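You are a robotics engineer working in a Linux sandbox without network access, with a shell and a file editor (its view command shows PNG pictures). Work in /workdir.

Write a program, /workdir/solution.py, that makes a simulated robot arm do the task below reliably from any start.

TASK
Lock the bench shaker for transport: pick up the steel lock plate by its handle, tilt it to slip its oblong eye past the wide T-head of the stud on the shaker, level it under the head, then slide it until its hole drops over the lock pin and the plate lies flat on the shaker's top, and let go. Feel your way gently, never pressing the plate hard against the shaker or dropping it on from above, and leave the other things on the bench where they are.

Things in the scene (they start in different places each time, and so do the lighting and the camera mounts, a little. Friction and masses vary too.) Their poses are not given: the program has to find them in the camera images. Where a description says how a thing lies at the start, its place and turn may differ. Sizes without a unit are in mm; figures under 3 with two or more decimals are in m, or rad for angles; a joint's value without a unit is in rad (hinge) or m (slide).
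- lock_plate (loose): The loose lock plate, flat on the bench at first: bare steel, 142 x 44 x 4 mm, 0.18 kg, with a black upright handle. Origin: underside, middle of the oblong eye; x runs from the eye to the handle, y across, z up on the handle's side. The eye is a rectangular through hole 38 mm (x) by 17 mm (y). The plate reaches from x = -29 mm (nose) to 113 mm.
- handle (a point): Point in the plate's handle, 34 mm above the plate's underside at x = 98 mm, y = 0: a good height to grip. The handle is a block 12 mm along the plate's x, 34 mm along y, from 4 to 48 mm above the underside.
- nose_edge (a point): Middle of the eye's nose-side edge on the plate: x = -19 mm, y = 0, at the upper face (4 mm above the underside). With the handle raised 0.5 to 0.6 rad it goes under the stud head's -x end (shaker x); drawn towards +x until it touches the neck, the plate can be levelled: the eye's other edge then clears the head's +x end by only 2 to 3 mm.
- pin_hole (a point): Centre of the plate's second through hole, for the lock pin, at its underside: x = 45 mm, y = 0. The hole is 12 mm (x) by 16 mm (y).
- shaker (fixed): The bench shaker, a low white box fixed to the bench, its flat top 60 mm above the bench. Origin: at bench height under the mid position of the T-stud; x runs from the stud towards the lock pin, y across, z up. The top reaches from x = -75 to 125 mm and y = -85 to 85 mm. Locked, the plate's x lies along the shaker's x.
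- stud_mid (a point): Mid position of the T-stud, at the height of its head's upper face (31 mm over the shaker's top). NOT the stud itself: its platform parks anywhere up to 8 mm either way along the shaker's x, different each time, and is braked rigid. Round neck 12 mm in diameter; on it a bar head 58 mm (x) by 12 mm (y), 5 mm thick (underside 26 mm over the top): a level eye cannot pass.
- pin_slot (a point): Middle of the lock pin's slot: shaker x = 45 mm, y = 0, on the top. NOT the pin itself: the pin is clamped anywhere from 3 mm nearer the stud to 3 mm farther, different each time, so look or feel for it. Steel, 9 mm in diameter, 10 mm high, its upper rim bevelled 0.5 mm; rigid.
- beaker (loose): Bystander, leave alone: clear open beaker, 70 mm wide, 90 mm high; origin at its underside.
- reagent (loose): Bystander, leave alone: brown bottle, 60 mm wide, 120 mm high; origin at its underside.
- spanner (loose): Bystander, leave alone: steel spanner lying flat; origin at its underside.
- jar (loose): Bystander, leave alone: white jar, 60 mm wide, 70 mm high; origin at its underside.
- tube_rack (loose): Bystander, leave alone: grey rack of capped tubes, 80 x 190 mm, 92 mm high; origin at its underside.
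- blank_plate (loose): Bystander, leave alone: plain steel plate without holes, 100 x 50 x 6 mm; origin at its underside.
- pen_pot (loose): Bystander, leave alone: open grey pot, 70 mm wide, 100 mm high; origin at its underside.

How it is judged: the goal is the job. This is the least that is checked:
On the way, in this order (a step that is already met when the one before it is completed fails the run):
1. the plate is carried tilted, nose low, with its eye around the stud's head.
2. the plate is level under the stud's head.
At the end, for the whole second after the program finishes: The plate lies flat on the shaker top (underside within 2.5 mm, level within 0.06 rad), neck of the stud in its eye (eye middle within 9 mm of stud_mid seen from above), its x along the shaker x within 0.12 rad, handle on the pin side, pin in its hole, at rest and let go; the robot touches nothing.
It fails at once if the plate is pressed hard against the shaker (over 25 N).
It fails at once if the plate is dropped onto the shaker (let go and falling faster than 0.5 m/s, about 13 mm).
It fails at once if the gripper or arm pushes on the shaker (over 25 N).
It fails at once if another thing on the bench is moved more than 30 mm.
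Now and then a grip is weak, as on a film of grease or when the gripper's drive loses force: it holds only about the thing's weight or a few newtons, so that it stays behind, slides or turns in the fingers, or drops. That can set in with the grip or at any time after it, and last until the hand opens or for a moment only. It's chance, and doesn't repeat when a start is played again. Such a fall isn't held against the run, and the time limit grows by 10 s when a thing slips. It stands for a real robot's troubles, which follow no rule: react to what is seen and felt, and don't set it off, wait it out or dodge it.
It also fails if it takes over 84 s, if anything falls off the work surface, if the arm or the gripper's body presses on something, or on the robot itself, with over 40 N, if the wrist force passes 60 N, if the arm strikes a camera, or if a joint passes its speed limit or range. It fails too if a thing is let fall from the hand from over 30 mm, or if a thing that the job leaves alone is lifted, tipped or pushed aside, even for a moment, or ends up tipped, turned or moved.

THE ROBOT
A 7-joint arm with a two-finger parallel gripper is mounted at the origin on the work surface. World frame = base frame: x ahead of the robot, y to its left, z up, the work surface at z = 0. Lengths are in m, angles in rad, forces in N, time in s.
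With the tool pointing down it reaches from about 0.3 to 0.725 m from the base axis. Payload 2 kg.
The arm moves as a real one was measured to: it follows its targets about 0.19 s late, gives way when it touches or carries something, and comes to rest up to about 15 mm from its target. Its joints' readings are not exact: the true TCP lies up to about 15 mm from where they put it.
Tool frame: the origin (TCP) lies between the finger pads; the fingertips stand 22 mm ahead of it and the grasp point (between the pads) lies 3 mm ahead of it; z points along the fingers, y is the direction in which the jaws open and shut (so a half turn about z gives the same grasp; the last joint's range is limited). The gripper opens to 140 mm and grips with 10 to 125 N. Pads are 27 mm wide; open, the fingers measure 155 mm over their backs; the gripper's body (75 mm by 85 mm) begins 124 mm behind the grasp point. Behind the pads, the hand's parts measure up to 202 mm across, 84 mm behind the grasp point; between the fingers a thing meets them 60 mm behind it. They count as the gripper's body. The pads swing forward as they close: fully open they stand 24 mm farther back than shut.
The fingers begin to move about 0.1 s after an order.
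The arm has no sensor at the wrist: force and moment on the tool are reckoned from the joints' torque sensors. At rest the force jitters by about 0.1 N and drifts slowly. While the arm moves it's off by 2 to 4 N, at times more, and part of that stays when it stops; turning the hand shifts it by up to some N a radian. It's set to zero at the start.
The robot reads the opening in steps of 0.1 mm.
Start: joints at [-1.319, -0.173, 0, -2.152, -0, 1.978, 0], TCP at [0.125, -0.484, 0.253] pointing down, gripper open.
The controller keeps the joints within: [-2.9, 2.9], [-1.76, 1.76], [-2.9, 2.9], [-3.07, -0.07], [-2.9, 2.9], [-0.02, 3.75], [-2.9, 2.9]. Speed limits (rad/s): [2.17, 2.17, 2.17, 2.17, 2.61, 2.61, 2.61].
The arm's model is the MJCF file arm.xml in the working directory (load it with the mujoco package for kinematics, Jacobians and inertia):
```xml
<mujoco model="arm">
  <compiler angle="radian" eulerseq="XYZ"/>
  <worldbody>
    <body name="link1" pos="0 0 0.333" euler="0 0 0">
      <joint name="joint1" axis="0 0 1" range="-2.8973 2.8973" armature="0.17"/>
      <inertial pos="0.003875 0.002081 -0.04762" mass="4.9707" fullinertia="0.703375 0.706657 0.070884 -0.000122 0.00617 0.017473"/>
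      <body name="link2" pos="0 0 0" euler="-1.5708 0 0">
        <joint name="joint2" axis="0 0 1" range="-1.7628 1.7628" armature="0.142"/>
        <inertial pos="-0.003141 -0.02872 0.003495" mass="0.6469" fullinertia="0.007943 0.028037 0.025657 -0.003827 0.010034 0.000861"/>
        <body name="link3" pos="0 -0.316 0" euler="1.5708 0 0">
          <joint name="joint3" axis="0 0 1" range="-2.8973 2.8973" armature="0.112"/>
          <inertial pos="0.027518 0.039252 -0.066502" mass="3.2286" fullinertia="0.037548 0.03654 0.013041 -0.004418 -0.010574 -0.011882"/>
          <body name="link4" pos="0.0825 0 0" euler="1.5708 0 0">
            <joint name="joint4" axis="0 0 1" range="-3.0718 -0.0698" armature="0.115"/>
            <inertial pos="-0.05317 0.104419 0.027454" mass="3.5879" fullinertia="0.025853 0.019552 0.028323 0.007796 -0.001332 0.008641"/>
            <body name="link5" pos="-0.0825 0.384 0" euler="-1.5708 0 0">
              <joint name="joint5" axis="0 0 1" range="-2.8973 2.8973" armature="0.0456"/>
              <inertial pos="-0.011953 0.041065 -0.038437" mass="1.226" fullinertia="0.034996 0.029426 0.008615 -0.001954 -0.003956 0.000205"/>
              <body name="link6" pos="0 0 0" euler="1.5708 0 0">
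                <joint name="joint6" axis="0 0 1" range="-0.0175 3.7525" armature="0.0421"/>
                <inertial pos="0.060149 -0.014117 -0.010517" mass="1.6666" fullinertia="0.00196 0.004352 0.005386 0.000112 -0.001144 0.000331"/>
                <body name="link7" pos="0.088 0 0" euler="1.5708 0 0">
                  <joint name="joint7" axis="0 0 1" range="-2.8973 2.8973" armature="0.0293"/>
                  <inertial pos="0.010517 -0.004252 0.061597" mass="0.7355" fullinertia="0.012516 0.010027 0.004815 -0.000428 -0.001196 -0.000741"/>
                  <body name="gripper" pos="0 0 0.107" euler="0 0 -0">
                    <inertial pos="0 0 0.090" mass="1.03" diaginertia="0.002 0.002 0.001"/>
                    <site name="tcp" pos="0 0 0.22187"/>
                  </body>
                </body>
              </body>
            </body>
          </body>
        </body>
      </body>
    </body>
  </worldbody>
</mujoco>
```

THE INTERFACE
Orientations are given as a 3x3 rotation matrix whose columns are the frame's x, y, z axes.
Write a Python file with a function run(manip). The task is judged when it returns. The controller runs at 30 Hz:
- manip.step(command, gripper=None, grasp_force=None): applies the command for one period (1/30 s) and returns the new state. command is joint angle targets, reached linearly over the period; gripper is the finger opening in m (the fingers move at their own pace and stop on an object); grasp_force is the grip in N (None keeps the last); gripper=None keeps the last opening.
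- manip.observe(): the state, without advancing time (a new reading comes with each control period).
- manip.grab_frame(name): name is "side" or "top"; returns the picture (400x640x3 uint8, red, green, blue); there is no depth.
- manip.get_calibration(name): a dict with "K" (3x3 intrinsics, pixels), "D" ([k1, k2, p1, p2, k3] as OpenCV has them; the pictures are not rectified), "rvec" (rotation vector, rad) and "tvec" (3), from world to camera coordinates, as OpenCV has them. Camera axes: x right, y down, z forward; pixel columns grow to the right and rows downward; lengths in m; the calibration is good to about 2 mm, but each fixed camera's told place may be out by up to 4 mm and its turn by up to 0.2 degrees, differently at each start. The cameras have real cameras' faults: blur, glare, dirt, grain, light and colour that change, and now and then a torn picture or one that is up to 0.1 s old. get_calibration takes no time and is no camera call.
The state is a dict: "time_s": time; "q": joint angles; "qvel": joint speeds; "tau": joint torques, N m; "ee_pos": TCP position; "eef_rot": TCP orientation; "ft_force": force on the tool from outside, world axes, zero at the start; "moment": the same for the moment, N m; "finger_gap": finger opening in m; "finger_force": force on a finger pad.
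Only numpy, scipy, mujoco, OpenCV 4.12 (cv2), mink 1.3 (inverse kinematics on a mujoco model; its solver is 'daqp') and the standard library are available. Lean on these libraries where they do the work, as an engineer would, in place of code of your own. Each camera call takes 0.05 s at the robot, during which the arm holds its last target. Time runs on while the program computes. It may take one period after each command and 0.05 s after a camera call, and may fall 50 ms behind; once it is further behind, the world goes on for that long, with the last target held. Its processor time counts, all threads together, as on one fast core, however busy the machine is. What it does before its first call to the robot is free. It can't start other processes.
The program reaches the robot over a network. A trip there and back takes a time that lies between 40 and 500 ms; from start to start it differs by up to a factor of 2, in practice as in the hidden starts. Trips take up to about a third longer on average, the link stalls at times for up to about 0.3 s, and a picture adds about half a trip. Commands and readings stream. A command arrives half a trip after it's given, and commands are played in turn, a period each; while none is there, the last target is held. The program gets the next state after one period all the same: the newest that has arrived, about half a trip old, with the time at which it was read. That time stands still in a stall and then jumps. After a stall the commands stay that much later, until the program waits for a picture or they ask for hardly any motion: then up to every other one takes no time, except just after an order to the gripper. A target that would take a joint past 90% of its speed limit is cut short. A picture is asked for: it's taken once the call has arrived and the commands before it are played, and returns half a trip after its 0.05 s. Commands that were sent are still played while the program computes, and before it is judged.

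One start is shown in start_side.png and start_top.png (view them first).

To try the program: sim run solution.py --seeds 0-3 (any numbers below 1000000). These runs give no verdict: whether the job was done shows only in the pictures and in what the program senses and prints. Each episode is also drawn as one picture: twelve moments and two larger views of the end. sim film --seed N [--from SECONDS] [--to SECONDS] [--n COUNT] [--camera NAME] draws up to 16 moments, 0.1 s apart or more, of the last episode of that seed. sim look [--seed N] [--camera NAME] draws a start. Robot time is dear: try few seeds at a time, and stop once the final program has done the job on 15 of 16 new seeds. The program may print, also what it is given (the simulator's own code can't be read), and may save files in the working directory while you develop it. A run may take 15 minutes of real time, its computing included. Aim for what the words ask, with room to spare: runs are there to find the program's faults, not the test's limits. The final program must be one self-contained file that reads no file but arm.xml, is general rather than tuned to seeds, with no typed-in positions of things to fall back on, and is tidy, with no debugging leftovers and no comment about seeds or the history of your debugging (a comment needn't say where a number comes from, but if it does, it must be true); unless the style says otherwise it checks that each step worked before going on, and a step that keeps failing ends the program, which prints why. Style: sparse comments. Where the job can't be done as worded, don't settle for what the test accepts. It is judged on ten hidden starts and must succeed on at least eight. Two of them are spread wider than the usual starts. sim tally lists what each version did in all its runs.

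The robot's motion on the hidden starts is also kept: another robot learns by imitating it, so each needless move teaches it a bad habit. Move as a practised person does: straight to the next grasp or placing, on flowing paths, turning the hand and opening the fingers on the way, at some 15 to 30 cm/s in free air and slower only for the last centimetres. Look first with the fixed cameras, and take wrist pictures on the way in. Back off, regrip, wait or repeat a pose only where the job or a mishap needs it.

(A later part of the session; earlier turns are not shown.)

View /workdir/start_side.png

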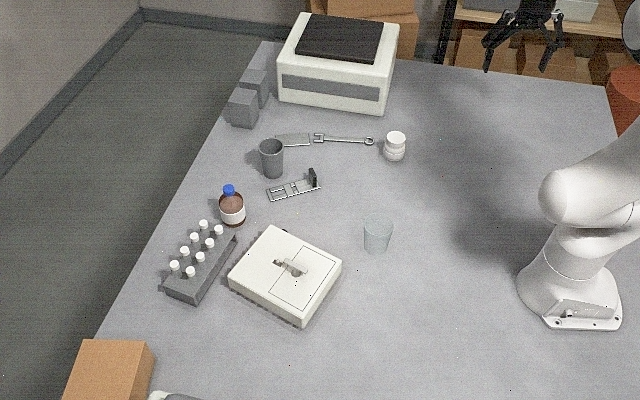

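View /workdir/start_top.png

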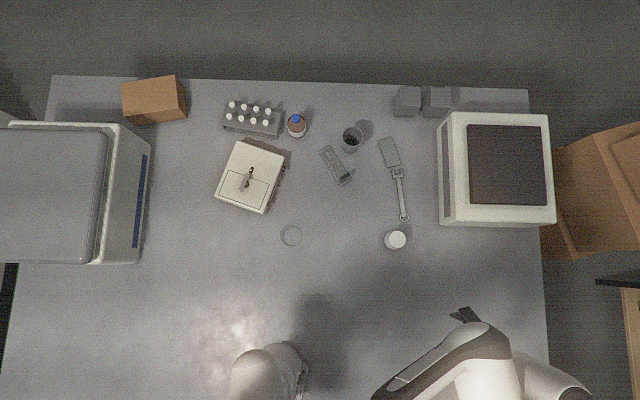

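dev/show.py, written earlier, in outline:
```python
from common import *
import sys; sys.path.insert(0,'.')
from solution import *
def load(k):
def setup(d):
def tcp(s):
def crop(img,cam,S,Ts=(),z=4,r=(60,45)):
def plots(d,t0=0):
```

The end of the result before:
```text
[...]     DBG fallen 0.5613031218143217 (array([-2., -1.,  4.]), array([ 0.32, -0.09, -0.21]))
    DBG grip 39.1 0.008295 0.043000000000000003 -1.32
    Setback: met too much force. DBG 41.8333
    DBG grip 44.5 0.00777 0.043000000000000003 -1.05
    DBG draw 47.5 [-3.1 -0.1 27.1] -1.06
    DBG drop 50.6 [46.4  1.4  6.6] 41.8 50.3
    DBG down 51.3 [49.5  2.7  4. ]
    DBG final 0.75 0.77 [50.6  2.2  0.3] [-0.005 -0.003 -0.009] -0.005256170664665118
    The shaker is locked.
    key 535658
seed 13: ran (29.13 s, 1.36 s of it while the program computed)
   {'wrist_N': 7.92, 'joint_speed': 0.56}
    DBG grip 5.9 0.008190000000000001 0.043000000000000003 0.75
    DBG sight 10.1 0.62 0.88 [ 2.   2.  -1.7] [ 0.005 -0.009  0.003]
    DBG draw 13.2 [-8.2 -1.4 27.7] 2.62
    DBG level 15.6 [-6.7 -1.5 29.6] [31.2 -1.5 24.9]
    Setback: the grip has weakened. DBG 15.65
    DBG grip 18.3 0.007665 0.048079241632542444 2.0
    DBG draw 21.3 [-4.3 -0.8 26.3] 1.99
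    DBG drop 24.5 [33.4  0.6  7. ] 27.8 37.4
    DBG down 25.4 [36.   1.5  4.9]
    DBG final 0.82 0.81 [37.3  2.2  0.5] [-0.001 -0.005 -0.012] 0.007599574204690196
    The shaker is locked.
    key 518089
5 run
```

```bash
cd /workdir; cat > dev/tr.py <<'E'
from show import *
d=load(sys.argv[1]); S=d['stud']; a,b=map(float,sys.argv[2:4]); st=int(sys.argv[4]) if len(sys.argv)>4 else 1
m=mujoco.MjModel.from_xml_path('arm.xml');dd=mujoco.MjData(m)
def fk(q):
    dd.qpos[:]=q+Arm.READING_OFFSET; mujoco.mj_kinematics(m,dd); T=np.eye(4); T[:3,:3]=dd.site_xmat[0].reshape(3,3); T[:3,3]=dd.site_xpos[0]; return T
np.set_printoptions(precision=1,floatmode='fixed')
for l in [l for l in d['L'] if a<l['time_s']<b][::st]:
    R=inv(S)@l['ref']@inv(l['held']); P=inv(S)@fk(l['q'])@inv(l['held'])
    print('%.2f'%l['time_s'],apply(R,HOLE)*1e3,apply(P,HOLE)*1e3,np.round(rotvec_of(P)*1e3).astype(int),'F',l['ft_force']@S[:3,:3],'M',l['moment']@S[:3,:3],'g %.1f %.1f %.0f'%(l['g']*1e3,l['finger_gap']*1e3,l['finger_force']))
E
python dev/tr.py 2 18.6 19.8; echo; python dev/tr.py 2 19.8 30.3 6; echo; python dev/tr.py 9 18.7 19.7; python dev/tr.py 9 25 33 5
```

```text
18.61 [40.7  0.0  3.5] [45.9  1.6  9.4] [ 4 -8 -2] F [-0.3 -1.0  1.8] M [ 0.0 -0.2  0.1] g 0.0 7.7 102
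18.64 [40.4  0.0  3.5] [45.6  1.6  9.4] [ 4 -8 -2] F [-0.2 -1.0  1.8] M [ 0.0 -0.2  0.1] g 0.0 7.7 102
18.68 [40.1  0.0  3.5] [45.3  1.6  9.4] [ 4 -8 -2] F [ 0.1 -1.2  1.9] M [ 0.0 -0.2  0.1] g 0.0 7.7 102
18.71 [39.8  0.0  3.5] [45.0  1.6  9.3] [ 4 -8 -2] F [-0.1 -1.1  1.8] M [ 0.1 -0.2  0.1] g 0.0 7.7 102
18.74 [39.5  0.0  3.5] [44.7  1.6  9.3] [ 4 -8 -2] F [-0.1 -0.9  1.5] M [ 0.0 -0.2  0.1] g 0.0 7.7 102
18.77 [39.2  0.0  3.5] [44.3  1.5  9.2] [ 4 -7 -2] F [-0.3 -0.7  1.1] M [ 0.1 -0.2  0.1] g 0.0 7.7 102
18.81 [38.9  0.0  3.5] [43.8  1.5  9.0] [ 4 -7 -2] F [-0.5 -0.4 -1.1] M [ 0.1 -0.3  0.0] g 0.0 7.7 101
18.84 [38.6  0.0  3.5] [43.1  1.4  8.4] [ 4 -6 -2] F [-0.5 -0.5 -0.9] M [ 0.1 -0.2  0.0] g 0.0 7.7 101
18.88 [38.3  0.0  3.5] [42.2  1.2  7.5] [ 3 -5 -2] F [-0.5 -0.4 -1.4] M [ 0.1 -0.2  0.0] g 0.0 7.7 101
18.91 [38.0  0.0  3.5] [41.3  1.0  6.5] [ 2 -4 -2] F [-0.9 -0.3 -1.6] M [ 0.0 -0.2  0.0] g 0.0 7.7 101
18.94 [38.0  0.0  3.5] [40.4  0.8  5.6] [ 2 -3 -2] F [-0.9 -0.3 -1.6] M [ 0.1 -0.2  0.0] g 0.0 7.7 101
18.97 [38.1  0.0  3.4] [39.9  0.8  5.0] [ 2 -2 -2] F [ 0.4 -0.4 -2.0] M [-0.1 -0.8  0.0] g 0.0 7.7 101
18.97 [38.2  0.0  3.1] [39.9  0.8  5.0] [ 2 -2 -2] F [ 0.4 -0.4 -2.0] M [-0.1 -0.8  0.0] g 0.0 7.7 101
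18.97 [38.4  0.0  2.6] [39.9  0.8  5.0] [ 2 -2 -2] F [ 0.4 -0.4 -2.0] M [-0.1 -0.8  0.0] g 0.0 7.7 101
18.97 [38.6  0.0  1.8] [39.9  0.8  5.0] [ 2 -2 -2] F [ 0.4 -0.4 -2.0] M [-0.1 -0.8  0.0] g 0.0 7.7 101
18.97 [39.0  0.0  0.9] [39.9  0.8  5.0] [ 2 -2 -2] F [ 0.4 -0.4 -2.0] M [-0.1 -0.8  0.0] g 0.0 7.7 101
19.14 [39.4  0.0 -0.2] [40.0  1.1  3.3] [ 3 -5 -2] F [-0.7 -0.4 -1.8] M [ 0.1 -0.4  0.0] g 0.0 7.7 101
19.18 [39.8  0.0 -1.3] [40.0  1.1  3.3] [ 3 -5 -2] F [-0.9 -0.3 -1.5] M [ 0.1 -0.4  0.0] g 0.0 7.7 101
19.21 [40.3  0.0 -2.4] [40.0  1.1  3.3] [ 3 -5 -2] F [-0.9 -0.3 -1.6] M [ 0.1 -0.4  0.0] g 0.0 7.7 101
19.24 [40.6  0.0 -3.3] [40.0  1.1  3.3] [ 3 -5 -2] F [-0.8 -0.4 -1.6] M [ 0.1 -0.4  0.0] g 0.0 7.7 101
19.27 [40.9  0.0 -4.1] [40.0  1.1  3.3] [ 3 -5 -2] F [-0.8 -0.4 -1.7] M [ 0.1 -0.4  0.0] g 0.0 7.7 101
19.31 [41.1  0.0 -4.6] [40.0  1.1  3.3] [ 3 -5 -2] F [-0.7 -0.3 -1.6] M [ 0.1 -0.4  0.0] g 0.0 7.7 101
19.34 [41.2  0.0 -4.9] [40.0  1.1  3.3] [ 3 -5 -2] F [-0.7 -0.4 -1.2] M [ 0.0 -0.4  0.0] g 0.0 7.7 101
19.38 [41.3  0.0 -5.0] [40.0  1.1  3.0] [ 3 -5 -2] F [-0.9 -0.3 -1.3] M [ 0.0 -0.4  0.0] g 0.0 7.7 101
19.41 [41.3  0.0 -5.0] [40.0  1.1  2.5] [ 3 -5 -2] F [-1.0 -0.5 -1.3] M [ 0.1 -0.3  0.0] g 0.0 7.7 101
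19.44 [41.3  0.0 -5.0] [40.1  1.1  1.6] [ 3 -4 -2] F [-0.8 -0.2 -1.3] M [ 0.1 -0.3  0.0] g 0.0 7.7 101
19.48 [41.3  0.0 -5.0] [40.1  1.0  0.4] [ 2 -4 -2] F [-5.7 -1.2 18.7] M [0.1 1.2 0.0] g 0.0 7.8 105
19.51 [41.3 -0.0 -5.0] [40.7  1.2  0.5] [ 3 -5 -2] F [-1.3  0.3 -0.8] M [ 0.2 -0.1  0.0] g 0.0 7.7 101
19.54 [41.3 -0.0 -5.0] [41.1  1.3  0.4] [ 3 -6 -2] F [-3.2 -0.3  3.9] M [0.0 0.2 0.0] g 0.0 7.8 102
19.57 [41.3 -0.0 -5.0] [41.4  1.3  0.4] [ 3 -6 -2] F [-2.3 -0.2  1.1] M [ 0.1 -0.1  0.0] g 0.0 7.7 102
19.61 [41.3 -0.0 -5.0] [41.6  1.3  0.4] [ 3 -6 -2] F [-1.9 -0.4  0.2] M [ 0.0 -0.2  0.0] g 0.0 7.7 102
19.64 [41.3 -0.0 -5.0] [41.8  1.3  0.4] [ 4 -6 -2] F [-2.1 -0.4  0.2] M [ 0.0 -0.2  0.1] g 0.0 7.7 102
19.68 [41.3 -0.0 -5.0] [42.0  1.3  0.5] [ 4 -6 -2] F [-2.1 -0.4 -0.1] M [ 0.0 -0.2  0.1] g 0.0 7.7 102
19.71 [41.3 -0.0 -5.0] [42.1  1.3  0.5] [ 4 -6 -1] F [-2.0 -0.5 -0.0] M [ 0.1 -0.2  0.0] g 0.0 7.7 102
19.74 [41.3 -0.0 -5.0] [42.1  1.3  0.4] [ 4 -6 -1] F [-2.1 -0.5  0.2] M [ 0.1 -0.1  0.1] g 0.0 7.7 102
19.77 [41.3 -0.0 -5.0] [42.1  1.3  0.4] [ 4 -6 -2] F [-2.2 -0.5  0.8] M [ 0.0 -0.1  0.0] g 0.0 7.7 102

19.81 [41.3 -0.0 -4.9] [42.2  1.3  0.4] [ 4 -6 -1] F [-2.3 -0.5  0.9] M [-0.0 -0.1  0.1] g 0.0 7.7 102
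20.01 [41.5 -0.0 -2.9] [42.5  1.4  0.4] [ 4 -7 -2] F [-2.2 -0.5  0.7] M [-0.0 -0.1  0.0] g 0.0 7.7 102
20.21 [41.8  0.0  0.9] [42.7  1.4  0.5] [ 4 -7 -2] F [-1.9 -0.3 -1.0] M [ 0.1 -0.3  0.0] g 0.0 7.7 102
20.41 [42.0  0.0  2.9] [41.8  0.6  0.8] [ 2 -2 -2] F [-1.5 -0.6 -3.0] M [ 0.1 -0.3  0.1] g 0.0 7.7 101
20.61 [42.1  0.0  3.0] [41.6  0.2  2.1] [ 0  0 -3] F [-1.3 -0.6 -2.9] M [ 0.1 -0.3  0.1] g 0.0 7.7 101
20.81 [42.0  0.0  3.0] [41.8  0.3  2.7] [ 0  0 -3] F [-1.3 -0.7 -3.1] M [ 0.1 -0.3  0.1] g 15.6 7.7 101
21.01 [41.8  0.2  2.8] [41.9  0.4  2.8] [ 0  0 -3] F [-1.3 -0.6 -3.0] M [ 0.1 -0.3  0.1] g 26.2 7.7 101
21.21 [41.7  0.3  2.6] [41.9  0.4  2.8] [ 0  0 -3] F [-1.4 -0.7 -0.7] M [ 0.1 -0.2  0.1] g 36.0 19.7 0
21.41 [42.0  0.1  5.3] [41.9  0.4  2.8] [ 0  0 -4] F [-1.3 -0.6 -1.3] M [ 0.1 -0.2  0.1] g 36.0 30.5 0
21.61 [42.1 -0.0  6.0] [41.9  0.5  2.9] [ 0  0 -4] F [-1.4 -0.7 -1.6] M [ 0.1 -0.2  0.1] g 28.0 36.0 0
21.81 [42.1 -0.0  6.0] [42.1  0.5  5.4] [ 0  0 -2] F [-1.1 -0.7 -0.8] M [ 0.1 -0.2  0.1] g 12.0 36.0 0
22.01 [42.1 -0.0  6.0] [42.1  0.4  5.5] [ 0  1 -2] F [-0.9 -1.1 -1.1] M [ 0.1 -0.2  0.1] g 0.0 21.9 0
22.21 [42.1 -0.0  6.0] [42.2  0.4  6.0] [ 0  0 -2] F [-1.7 -0.7 -2.2] M [ 0.1 -0.1  0.1] g 0.0 8.3 74
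22.41 [42.1 -0.0  6.4] [42.2  0.4  6.0] [ 0  0 -2] F [-1.3 -1.0 -0.6] M [ 0.0 -0.2  0.1] g 0.0 7.1 99
22.61 [42.1 -0.0  8.9] [42.2  0.4  6.1] [ 0  0 -2] F [-1.1 -1.0 -1.9] M [ 0.1 -0.3  0.1] g 0.0 7.1 99
22.81 [42.1 -0.0 12.7] [42.2  0.5  6.5] [ 1  0 -2] F [-1.1 -0.9 -2.9] M [ 0.1 -0.3  0.1] g 0.0 7.1 99
23.01 [42.1 -0.0 14.8] [42.2  0.5 10.1] [ 0  0 -2] F [-1.2 -0.8 -2.4] M [ 0.1 -0.3  0.1] g 0.0 7.1 99
23.21 [42.2  0.0 15.0] [42.5  0.6 13.8] [ 0  0 -2] F [-1.2 -1.2 -1.7] M [ 0.1 -0.2  0.1] g 0.0 7.1 99
23.41 [42.2  0.0 15.0] [42.5  0.6 14.6] [ 0  0 -2] F [-1.4 -1.2 -1.9] M [ 0.1 -0.3  0.1] g 0.0 7.1 99
23.61 [42.2  0.0 15.0] [42.4  0.6 14.6] [ 0  0 -2] F [-1.4 -1.2 -1.7] M [ 0.1 -0.2  0.1] g 0.0 7.1 99
23.81 [42.2  0.0 15.0] [42.4  0.6 14.6] [ 0  0 -2] F [-1.5 -1.4 -1.6] M [ 0.1 -0.2  0.1] g 0.0 7.1 99
24.01 [42.9  0.0 15.0] [42.4  0.6 14.5] [ 0  0 -2] F [-1.5 -1.3 -1.7] M [ 0.1 -0.2  0.1] g 0.0 7.1 99
24.21 [48.1  0.0 15.0] [42.5  0.5 14.6] [ 0  0 -2] F [-1.6 -1.2 -1.7] M [ 0.1 -0.2  0.1] g 0.0 7.1 99
24.41 [57.2  0.0 15.0] [44.1 -0.5 14.9] [-3  7 -1] F [-4.1 -1.4 -1.3] M [0.3 0.8 0.1] g 0.0 7.1 99
24.61 [64.1  0.0 16.9] [44.6 -1.1 14.2] [-11  23   1] F [-6.2 -1.0 -0.4] M [0.4 1.8 0.1] g 0.0 7.1 99
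24.81 [66.0  0.0 25.7] [44.9 -1.3 14.5] [-16  34   2] F [-7.0 -1.7 -2.2] M [0.4 2.0 0.2] g 0.0 7.1 99
25.01 [66.0  0.0 30.0] [58.1 -0.9 25.0] [-7 17  0] F [-3.3 -2.7 -1.5] M [0.1 1.0 0.1] g 0.0 7.1 99
25.21 [66.0  0.0 30.0] [57.8 -1.5 26.5] [-9 20 -1] F [-2.6 -1.4 -4.4] M [0.4 0.5 0.1] g 0.0 7.1 99
25.41 [66.0  0.0 30.0] [57.9 -1.5 26.6] [-8 19 -1] F [-3.3 -1.7 -4.5] M [0.3 0.7 0.1] g 0.0 7.1 99
25.61 [66.0  0.0 30.5] [57.9 -1.5 26.6] [-8 19 -1] F [-3.3 -1.6 -4.5] M [0.3 0.7 0.1] g 0.0 7.1 99
25.81 [66.0  0.0 40.1] [58.0 -1.5 26.7] [-8 19 -1] F [-3.5 -1.5 -5.3] M [0.3 0.8 0.1] g 0.0 7.1 99
26.01 [66.0 -0.0 61.0] [57.1 -1.5 30.2] [-8 19  0] F [ -3.3  -0.6 -14.3] M [ 0.6 -0.3 -0.0] g 0.0 7.1 98
26.21 [63.4 -3.8 76.9] [56.0 -1.5 34.2] [-10  24   0] F [ -3.6  -0.8 -23.0] M [ 0.8 -1.2 -0.0] g 0.0 7.1 101
26.41 [ 52.2 -20.1  80.0] [55.1 -2.2 36.4] [-11  27   0] F [ -2.5   1.1 -27.1] M [ 1.4 -2.2 -0.2] g 0.0 7.1 106
26.61 [ 38.3 -40.4  77.2] [52.7 -6.9 41.2] [ 0  6 -7] F [  1.3   9.0 -27.6] M [ 4.9 -3.5 -0.7] g 0.0 7.2 116
26.81 [ 32.0 -49.5  65.3] [52.2 -8.7 41.9] [ 23 -39 -12] F [  2.9  12.2 -22.0] M [ 6.1 -3.4 -0.9] g 0.0 7.1 110
27.01 [ 31.7 -50.0  45.7] [52.2 -9.5 40.2] [ 32 -50 -16] F [  5.2  13.4 -16.0] M [ 6.4 -3.7 -1.0] g 0.0 7.1 107
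27.21 [ 31.7 -50.0  28.4] [51.6 -9.5 35.7] [ 37 -52 -21] F [ 5.3 13.3 -7.5] M [ 6.4 -2.8 -1.0] g 0.0 7.1 101
27.41 [ 31.7 -50.0  20.7] [52.3 -9.5 33.5] [ 42 -55 -26] F [ 4.7 12.4 -2.5] M [ 6.3 -2.2 -0.9] g 0.0 7.1 100
27.61 [ 31.7 -50.0  20.0] [52.5 -9.5 33.0] [ 43 -55 -27] F [ 4.6 12.1 -1.3] M [ 6.3 -2.0 -0.9] g 0.0 7.1 100
27.81 [ 31.7 -50.0  16.8] [52.5 -9.5 32.9] [ 43 -55 -27] F [ 5.0 12.2 -0.9] M [ 6.3 -2.1 -0.9] g 0.0 7.1 100
28.01 [ 31.7 -50.0   6.6] [52.7 -9.6 31.5] [ 44 -57 -28] F [ 5.5 12.5  1.6] M [ 6.3 -2.0 -0.9] g 0.0 7.1 100
28.21 [ 31.7 -50.0  -1.7] [ 50.0 -12.1  19.9] [ 44 -54 -33] F [ 1.9 12.0  1.8] M [ 5.8 -0.6 -1.2] g 0.0 7.1 102
28.41 [ 31.7 -50.0  -3.0] [ 50.0 -11.8  13.6] [ 45 -54 -34] F [0.3 9.2 9.8] M [ 5.0  0.4 -0.9] g 0.0 7.1 102
28.61 [ 31.7 -50.0  -3.0] [ 49.5 -12.1  14.2] [ 45 -52 -34] F [ 2.3 10.2  6.0] M [ 5.3 -0.3 -1.0] g 0.0 7.1 102
28.81 [ 38.6 -35.2   3.7] [ 49.5 -12.2  14.2] [ 45 -52 -34] F [ 2.3 10.2  6.0] M [ 5.3 -0.3 -1.0] g 22.7 7.1 102
29.01 [ 49.3 -12.5  14.1] [ 43.3 -23.7   9.6] [ 28 -34 -31] F [-0.4 -3.2 -1.2] M [-0.2  0.0  0.1] g 33.3 22.4 0
29.21 [ 42.5 -26.9   8.6] [ 50.7 -13.6  13.4] [ 45 -54 -44] F [ 0.2 -3.1  0.1] M [ 0.2 -0.0  0.3] g 36.0 33.0 0
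29.41 [ 31.7 -50.0  -0.0] [ 41.9 -27.9   7.8] [ 27 -29 -24] F [-0.2 -0.5  1.5] M [ 0.4 -0.1  0.2] g 33.3 36.0 0
29.61 [ 31.7 -50.0  -0.0] [ 30.2 -54.4  -2.0] [-4  5  1] F [-0.5 -2.5  0.5] M [ 0.2 -0.1  0.2] g 17.3 33.9 0
29.81 [ 31.7 -50.0  -0.0] [ 30.2 -52.0  -0.2] [-2  2  4] F [-0.3 -3.6  0.4] M [-0.0 -0.3  0.2] g 1.3 18.0 0
30.01 [ 31.7 -50.0  -0.0] [ 35.9 -51.2   2.3] [ 2 -8 -3] F [ 0.6 -4.3  1.2] M [-0.1 -0.8  0.2] g 0.0 2.1 5
30.21 [ 31.7 -50.0  -0.0] [ 36.7 -51.4   2.3] [ 2 -9 -4] F [ 1.2 -4.5  1.2] M [-0.3 -0.9  0.2] g 0.0 0.1 4

18.73 [35.0 -0.0  3.5] [41.9  0.5  8.8] [  2 -11  -1] F [-5.1  2.7 -1.1] M [-0.1 -0.5 -0.6] g 0.0 8.1 98
18.76 [34.7 -0.0  3.5] [41.2  0.5  8.6] [  2 -10  -1] F [-4.7  3.0 -2.5] M [-0.1 -0.7 -0.6] g 0.0 8.1 98
18.79 [34.4  0.0  3.5] [40.3  0.5  8.0] [ 2 -8 -1] F [-5.2  3.4 -2.4] M [-0.1 -0.6 -0.6] g 0.0 8.1 98
18.82 [34.1 -0.0  3.5] [39.2  0.5  7.3] [ 2 -6 -1] F [-5.3  3.0 -2.7] M [-0.1 -0.5 -0.6] g 0.0 8.1 98
18.86 [33.8 -0.0  3.5] [38.1  0.5  6.4] [ 2 -4 -1] F [-5.5  3.2 -2.6] M [-0.2 -0.5 -0.6] g 0.0 8.1 98
18.89 [33.8 -0.0  3.5] [37.5  0.4  5.7] [ 2 -3 -1] F [-3.8  2.9 -3.0] M [-0.2 -1.2 -0.6] g 0.0 8.1 98
18.93 [33.9 -0.0  3.4] [37.6  0.4  5.2] [ 2 -4 -1] F [-4.8  2.9 -2.3] M [-0.2 -1.0 -0.6] g 0.0 8.1 98
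18.96 [34.0 -0.0  3.1] [37.6  0.4  4.9] [ 2 -4 -1] F [-4.8  2.8 -2.3] M [-0.2 -0.9 -0.6] g 0.0 8.1 98
18.99 [34.3 -0.0  2.6] [37.6  0.4  4.6] [ 2 -5 -1] F [-5.0  2.8 -2.3] M [-0.2 -0.8 -0.6] g 0.0 8.1 98
19.02 [34.7 -0.0  1.8] [37.7  0.4  4.4] [ 2 -5 -1] F [-5.4  2.7 -2.2] M [-0.2 -0.7 -0.6] g 0.0 8.1 98
19.06 [35.1 -0.0  0.9] [37.7  0.4  4.2] [ 2 -6 -1] F [-5.4  2.5 -2.2] M [-0.2 -0.7 -0.6] g 0.0 8.1 98
19.09 [35.7 -0.0 -0.2] [37.7  0.4  4.0] [ 2 -7 -1] F [-5.4  2.5 -2.3] M [-0.2 -0.7 -0.6] g 0.0 8.1 98
19.12 [36.3 -0.0 -1.3] [37.7  0.4  3.7] [ 2 -7 -1] F [-6.0  2.4 -2.2] M [-0.2 -0.6 -0.6] g 0.0 8.1 98
19.16 [36.8 -0.0 -2.4] [37.8  0.4  3.5] [ 2 -8 -1] F [-5.8  2.5 -2.4] M [-0.2 -0.5 -0.6] g 0.0 8.1 98
19.19 [37.3 -0.0 -3.3] [37.7  0.4  3.3] [ 2 -8 -1] F [-5.5  2.5 -2.2] M [-0.2 -0.6 -0.6] g 0.0 8.1 98
19.23 [37.7  0.0 -4.1] [37.7  0.4  3.0] [ 2 -8 -1] F [-5.7  2.5 -2.1] M [-0.2 -0.5 -0.6] g 0.0 8.1 98
19.26 [37.9 -0.0 -4.6] [37.8  0.4  2.6] [ 2 -8 -1] F [-5.5  2.5 -2.0] M [-0.1 -0.5 -0.6] g 0.0 8.1 98
19.29 [38.1 -0.0 -4.9] [37.8  0.4  1.8] [ 2 -8 -1] F [-5.8  2.3 -2.1] M [-0.1 -0.5 -0.6] g 0.0 8.1 98
19.32 [38.1 -0.0 -5.0] [37.8  0.4  0.8] [ 2 -7 -1] F [-5.8  2.6 -2.3] M [-0.1 -0.5 -0.6] g 0.0 8.1 98
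19.36 [38.1  0.0 -5.0] [38.1  0.4 -0.2] [ 2 -7 -1] F [-13.0   2.9  14.9] M [-0.2  1.6 -0.6] g 0.0 8.1 101
19.39 [38.1  0.0 -5.0] [39.1  0.4  0.1] [ 2 -9 -1] F [-5.4  2.7 -2.2] M [-0.1 -0.6 -0.6] g 0.0 8.1 98
19.43 [38.2  0.0 -5.0] [39.8  0.5 -0.1] [ 2 -9 -1] F [-5.6  2.4 -2.6] M [-0.1 -0.5 -0.6] g 0.0 8.1 98
19.46 [38.2  0.0 -5.0] [40.5  0.5 -0.2] [  2 -10  -1] F [-5.2  3.1 -2.2] M [-0.1 -0.7 -0.6] g 0.0 8.1 98
19.49 [38.2  0.0 -5.0] [41.0  0.5 -0.2] [  2 -11  -1] F [-6.9  2.3 -0.8] M [-0.2 -0.2 -0.6] g 0.0 8.1 98
19.52 [38.2  0.0 -5.1] [41.2  0.5 -0.2] [  2 -11  -1] F [-7.0  2.5  0.2] M [-0.2 -0.1 -0.6] g 0.0 8.1 98
19.56 [38.2  0.0 -5.1] [41.3  0.5 -0.2] [  2 -11  -1] F [-6.2  2.6 -0.7] M [-0.1 -0.4 -0.6] g 0.0 8.1 98
19.59 [38.2  0.0 -5.1] [41.3  0.5 -0.2] [  2 -11  -1] F [-6.1  2.7 -1.3] M [-0.1 -0.4 -0.6] g 0.0 8.1 98
19.62 [38.2  0.0 -5.1] [41.3  0.5 -0.2] [  2 -11  -1] F [-6.2  2.6 -0.9] M [-0.1 -0.4 -0.6] g 0.0 8.1 98
19.66 [38.2  0.0 -5.0] [41.3  0.5 -0.3] [  2 -11  -1] F [-6.1  2.6 -0.6] M [-0.1 -0.5 -0.6] g 0.0 8.1 98
19.69 [38.2  0.0 -4.9] [41.3  0.5 -0.3] [  2 -11  -1] F [-6.1  2.6 -0.5] M [-0.1 -0.5 -0.6] g 0.0 8.1 98
25.02 [66.0 -0.0 30.0] [57.7  0.8 27.2] [ 1 20 -1] F [-10.1   4.0  -6.0] M [-0.0 -0.3 -0.8] g 0.0 7.4 99
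25.18 [66.0 -0.0 30.0] [58.1  0.8 26.1] [ 1 20 -1] F [-11.5   4.0  -3.7] M [-0.1  0.5 -0.9] g 0.0 7.4 99
25.36 [66.0 -0.0 30.0] [58.2  0.8 26.1] [ 1 20 -1] F [-11.4   4.0  -3.7] M [-0.1  0.5 -0.9] g 0.0 7.4 99
25.52 [66.0 -0.0 30.2] [58.2  0.8 26.2] [ 1 19 -1] F [-11.9   3.9  -4.2] M [-0.1  0.6 -0.9] g 0.0 7.4 99
25.69 [66.0 -0.0 35.3] [58.2  0.8 26.2] [ 1 19 -1] F [-12.0   3.9  -4.2] M [-0.1  0.6 -0.9] g 0.0 7.4 99
25.86 [66.0 -0.0 49.9] [58.2  0.8 26.9] [ 1 19 -1] F [-12.8   3.8  -6.4] M [-0.1  0.6 -0.9] g 0.0 7.4 98
26.02 [65.8 -0.2 67.7] [57.3  0.8 30.3] [ 1 21 -1] F [-12.7   3.6 -16.4] M [ 0.0 -0.8 -0.8] g 0.0 7.2 98
26.19 [61.9 -5.5 78.2] [56.5  0.8 33.4] [ 1 25 -1] F [-12.9   3.7 -23.8] M [-0.0 -1.5 -0.8] g 0.0 7.2 99
26.36 [ 51.0 -19.7  80.0] [55.9 -0.3 35.4] [ 0 28 -3] F [-12.2   6.3 -26.6] M [ 0.7 -2.2 -1.1] g 0.0 7.2 103
26.52 [ 37.8 -37.1  78.4] [54.8 -5.4 36.4] [  1  25 -10] F [ -6.1  10.7 -27.2] M [ 2.2 -4.0 -1.4] g 0.0 7.2 105
26.69 [ 29.7 -47.8  70.9] [54.4 -7.6 37.6] [ 17  -5 -19] F [ -4.6  15.7 -25.5] M [ 4.2 -4.2 -1.8] g 0.0 7.2 105
26.86 [ 28.1 -50.0  56.6] [53.7 -8.6 38.2] [ 27 -33 -26] F [ -2.0  18.5 -22.0] M [ 4.9 -4.6 -2.0] g 0.0 7.2 104
27.02 [ 28.1 -50.0  39.8] [52.4 -8.5 35.3] [ 31 -41 -29] F [ -2.6  18.8 -14.1] M [ 5.1 -3.9 -2.0] g 0.0 7.2 101
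27.19 [ 28.1 -50.0  26.8] [52.4 -8.5 34.0] [ 32 -42 -30] F [-0.1 18.9 -8.8] M [ 5.2 -4.3 -2.0] g 0.0 7.2 100
27.36 [ 28.1 -50.0  20.8] [53.1 -8.7 31.8] [ 34 -46 -33] F [ 0.0 18.7 -2.5] M [ 5.2 -3.6 -2.0] g 0.0 7.2 101
27.52 [ 28.1 -50.0  20.0] [53.3 -8.8 30.9] [ 35 -48 -34] F [ 0.3 18.8 -0.4] M [ 5.2 -3.3 -2.0] g 0.0 7.2 101
27.69 [ 28.1 -50.0  18.7] [53.3 -8.8 30.9] [ 35 -48 -34] F [ 0.3 18.8 -0.1] M [ 5.2 -3.3 -2.0] g 0.0 7.2 101
27.86 [ 28.1 -50.0  12.2] [53.3 -8.8 30.7] [ 35 -48 -34] F [ 0.6 18.7  0.3] M [ 5.2 -3.4 -2.0] g 0.0 7.2 101
28.02 [ 28.1 -50.0   3.1] [51.5 -9.7 27.5] [ 34 -46 -34] F [-4.0 15.2 -0.7] M [ 3.7 -1.7 -2.0] g 0.0 7.2 101
28.18 [ 28.1 -50.0  -2.3] [ 45.1 -11.2  15.3] [ 36 -38 -40] F [-4.2 18.1  4.3] M [ 5.3 -1.6 -2.2] g 0.0 7.2 103
28.36 [ 28.1 -50.0  -3.0] [ 44.7 -10.6  14.0] [ 37 -37 -39] F [-7.6 17.1 10.3] M [ 5.1  0.4 -2.0] g 0.0 7.2 103
28.52 [ 28.1 -50.0  -3.0] [ 44.4 -10.5  14.1] [ 37 -37 -39] F [-5.0 17.2  9.5] M [ 5.1 -0.5 -2.1] g 0.0 7.2 103
28.69 [ 28.4 -49.1  -2.6] [ 44.3 -10.5  14.1] [ 37 -36 -39] F [-4.4 17.2  9.4] M [ 5.1 -0.7 -2.1] g 15.6 7.2 103
28.86 [ 36.8 -28.8   6.2] [ 44.3 -10.5  14.2] [ 37 -36 -39] F [-4.4 17.2  9.5] M [ 5.1 -0.7 -2.1] g 24.4 7.2 103
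29.02 [ 44.1 -10.9  14.0] [ 40.7 -19.9  11.0] [ 24 -29 -30] F [-7.2  2.0 -2.5] M [-0.5 -0.3 -0.7] g 33.3 18.8 0
29.19 [ 41.1 -18.3  11.3] [ 42.2 -14.5  11.7] [ 38 -32 -46] F [-5.9  3.3 -0.8] M [-0.1 -0.4 -0.6] g 36.0 27.6 0
29.36 [ 28.2 -49.6   0.1] [ 43.7 -11.5  11.4] [ 42 -36 -50] F [-6.3  3.3 -0.9] M [-0.3 -0.3 -0.7] g 36.0 35.8 0
29.52 [ 28.1 -50.0   0.0] [ 33.4 -37.1   3.5] [ 15 -13 -17] F [-7.4  2.3 -1.0] M [-0.3 -0.3 -0.7] g 25.3 36.0 0
29.69 [ 28.1 -50.0   0.0] [ 27.3 -53.8  -1.9] [1 0 1] F [-5.6  1.0  0.3] M [-0.2 -0.4 -0.5] g 12.0 33.9 0
29.86 [ 28.1 -50.0   0.0] [ 27.9 -50.5  -1.5] [ 2 -1  6] F [-3.5  0.5 -0.8] M [-0.6 -1.5 -0.6] g 0.0 20.7 2
30.02 [ 28.1 -50.0   0.0] [ 30.8 -50.3   1.0] [ 1 -6  1] F [-6.1  3.1 -2.6] M [ 0.3 -0.7 -0.7] g 0.0 9.6 68
30.19 [ 28.1 -50.0   1.2] [ 30.9 -48.2   1.0] [ 1 -6 -2] F [-6.4  1.6 -0.3] M [-0.2 -0.5 -0.6] g 0.0 8.3 95
30.36 [ 28.1 -50.0  11.4] [ 30.9 -48.2   1.0] [ 1 -6 -2] F [-6.3  1.9 -0.8] M [-0.1 -0.5 -0.6] g 0.0 8.3 95
30.52 [ 28.1 -50.0  33.1] [ 30.3 -48.2   4.2] [ 1 -6 -3] F [-6.7  2.6 -3.8] M [ 0.0 -0.5 -0.7] g 0.0 8.3 95
30.69 [ 28.1 -50.0  58.2] [ 29.7 -47.3  15.7] [ 1 -4 -1] F [ -4.0   6.8 -22.6] M [ 0.2 -3.0 -1.1] g 0.0 8.1 97
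30.86 [ 27.7 -48.9  75.8] [ 29.9 -45.4  17.2] [ 2 -2  1] F [ -3.1   7.9 -30.1] M [ 0.5 -3.4 -1.2] g 0.0 8.0 97
31.02 [ 26.5 -45.3  83.8] [ 30.1 -43.6  19.0] [3 1 4] F [ -3.2   8.5 -36.0] M [ 0.3 -3.8 -1.2] g 0.0 8.0 98
31.19 [ 24.7 -39.0  89.1] [ 30.8 -40.1  20.2] [ 3 -7 -7] F [ -2.9   6.3 -37.2] M [-0.3 -3.8 -1.1] g 0.0 7.9 97
31.36 [ 22.6 -31.0  95.7] [ 31.8 -36.8  21.8] [  0 -66  -9] F [ -2.4   5.2 -38.7] M [-0.6 -3.4 -1.0] g 0.0 7.9 98
31.52 [ 20.9 -22.8 102.2] [ 28.9 -30.3  24.6] [   0 -149   -9] F [ -0.2   5.0 -43.5] M [-0.9 -3.4 -1.0] g 0.0 7.9 101
31.69 [ 19.4 -14.6 108.6] [ 28.5 -25.9  27.0] [  -1 -241   -5] F [  6.8   2.9 -51.4] M [-1.1 -3.7 -1.0] g 0.0 7.9 105
31.86 [ 18.3  -7.3 114.1] [ 29.7 -22.5  28.3] [  -8 -325    1] F [ 18.5  -1.5 -58.7] M [-2.3 -3.8 -1.2] g 0.0 7.6 96
```

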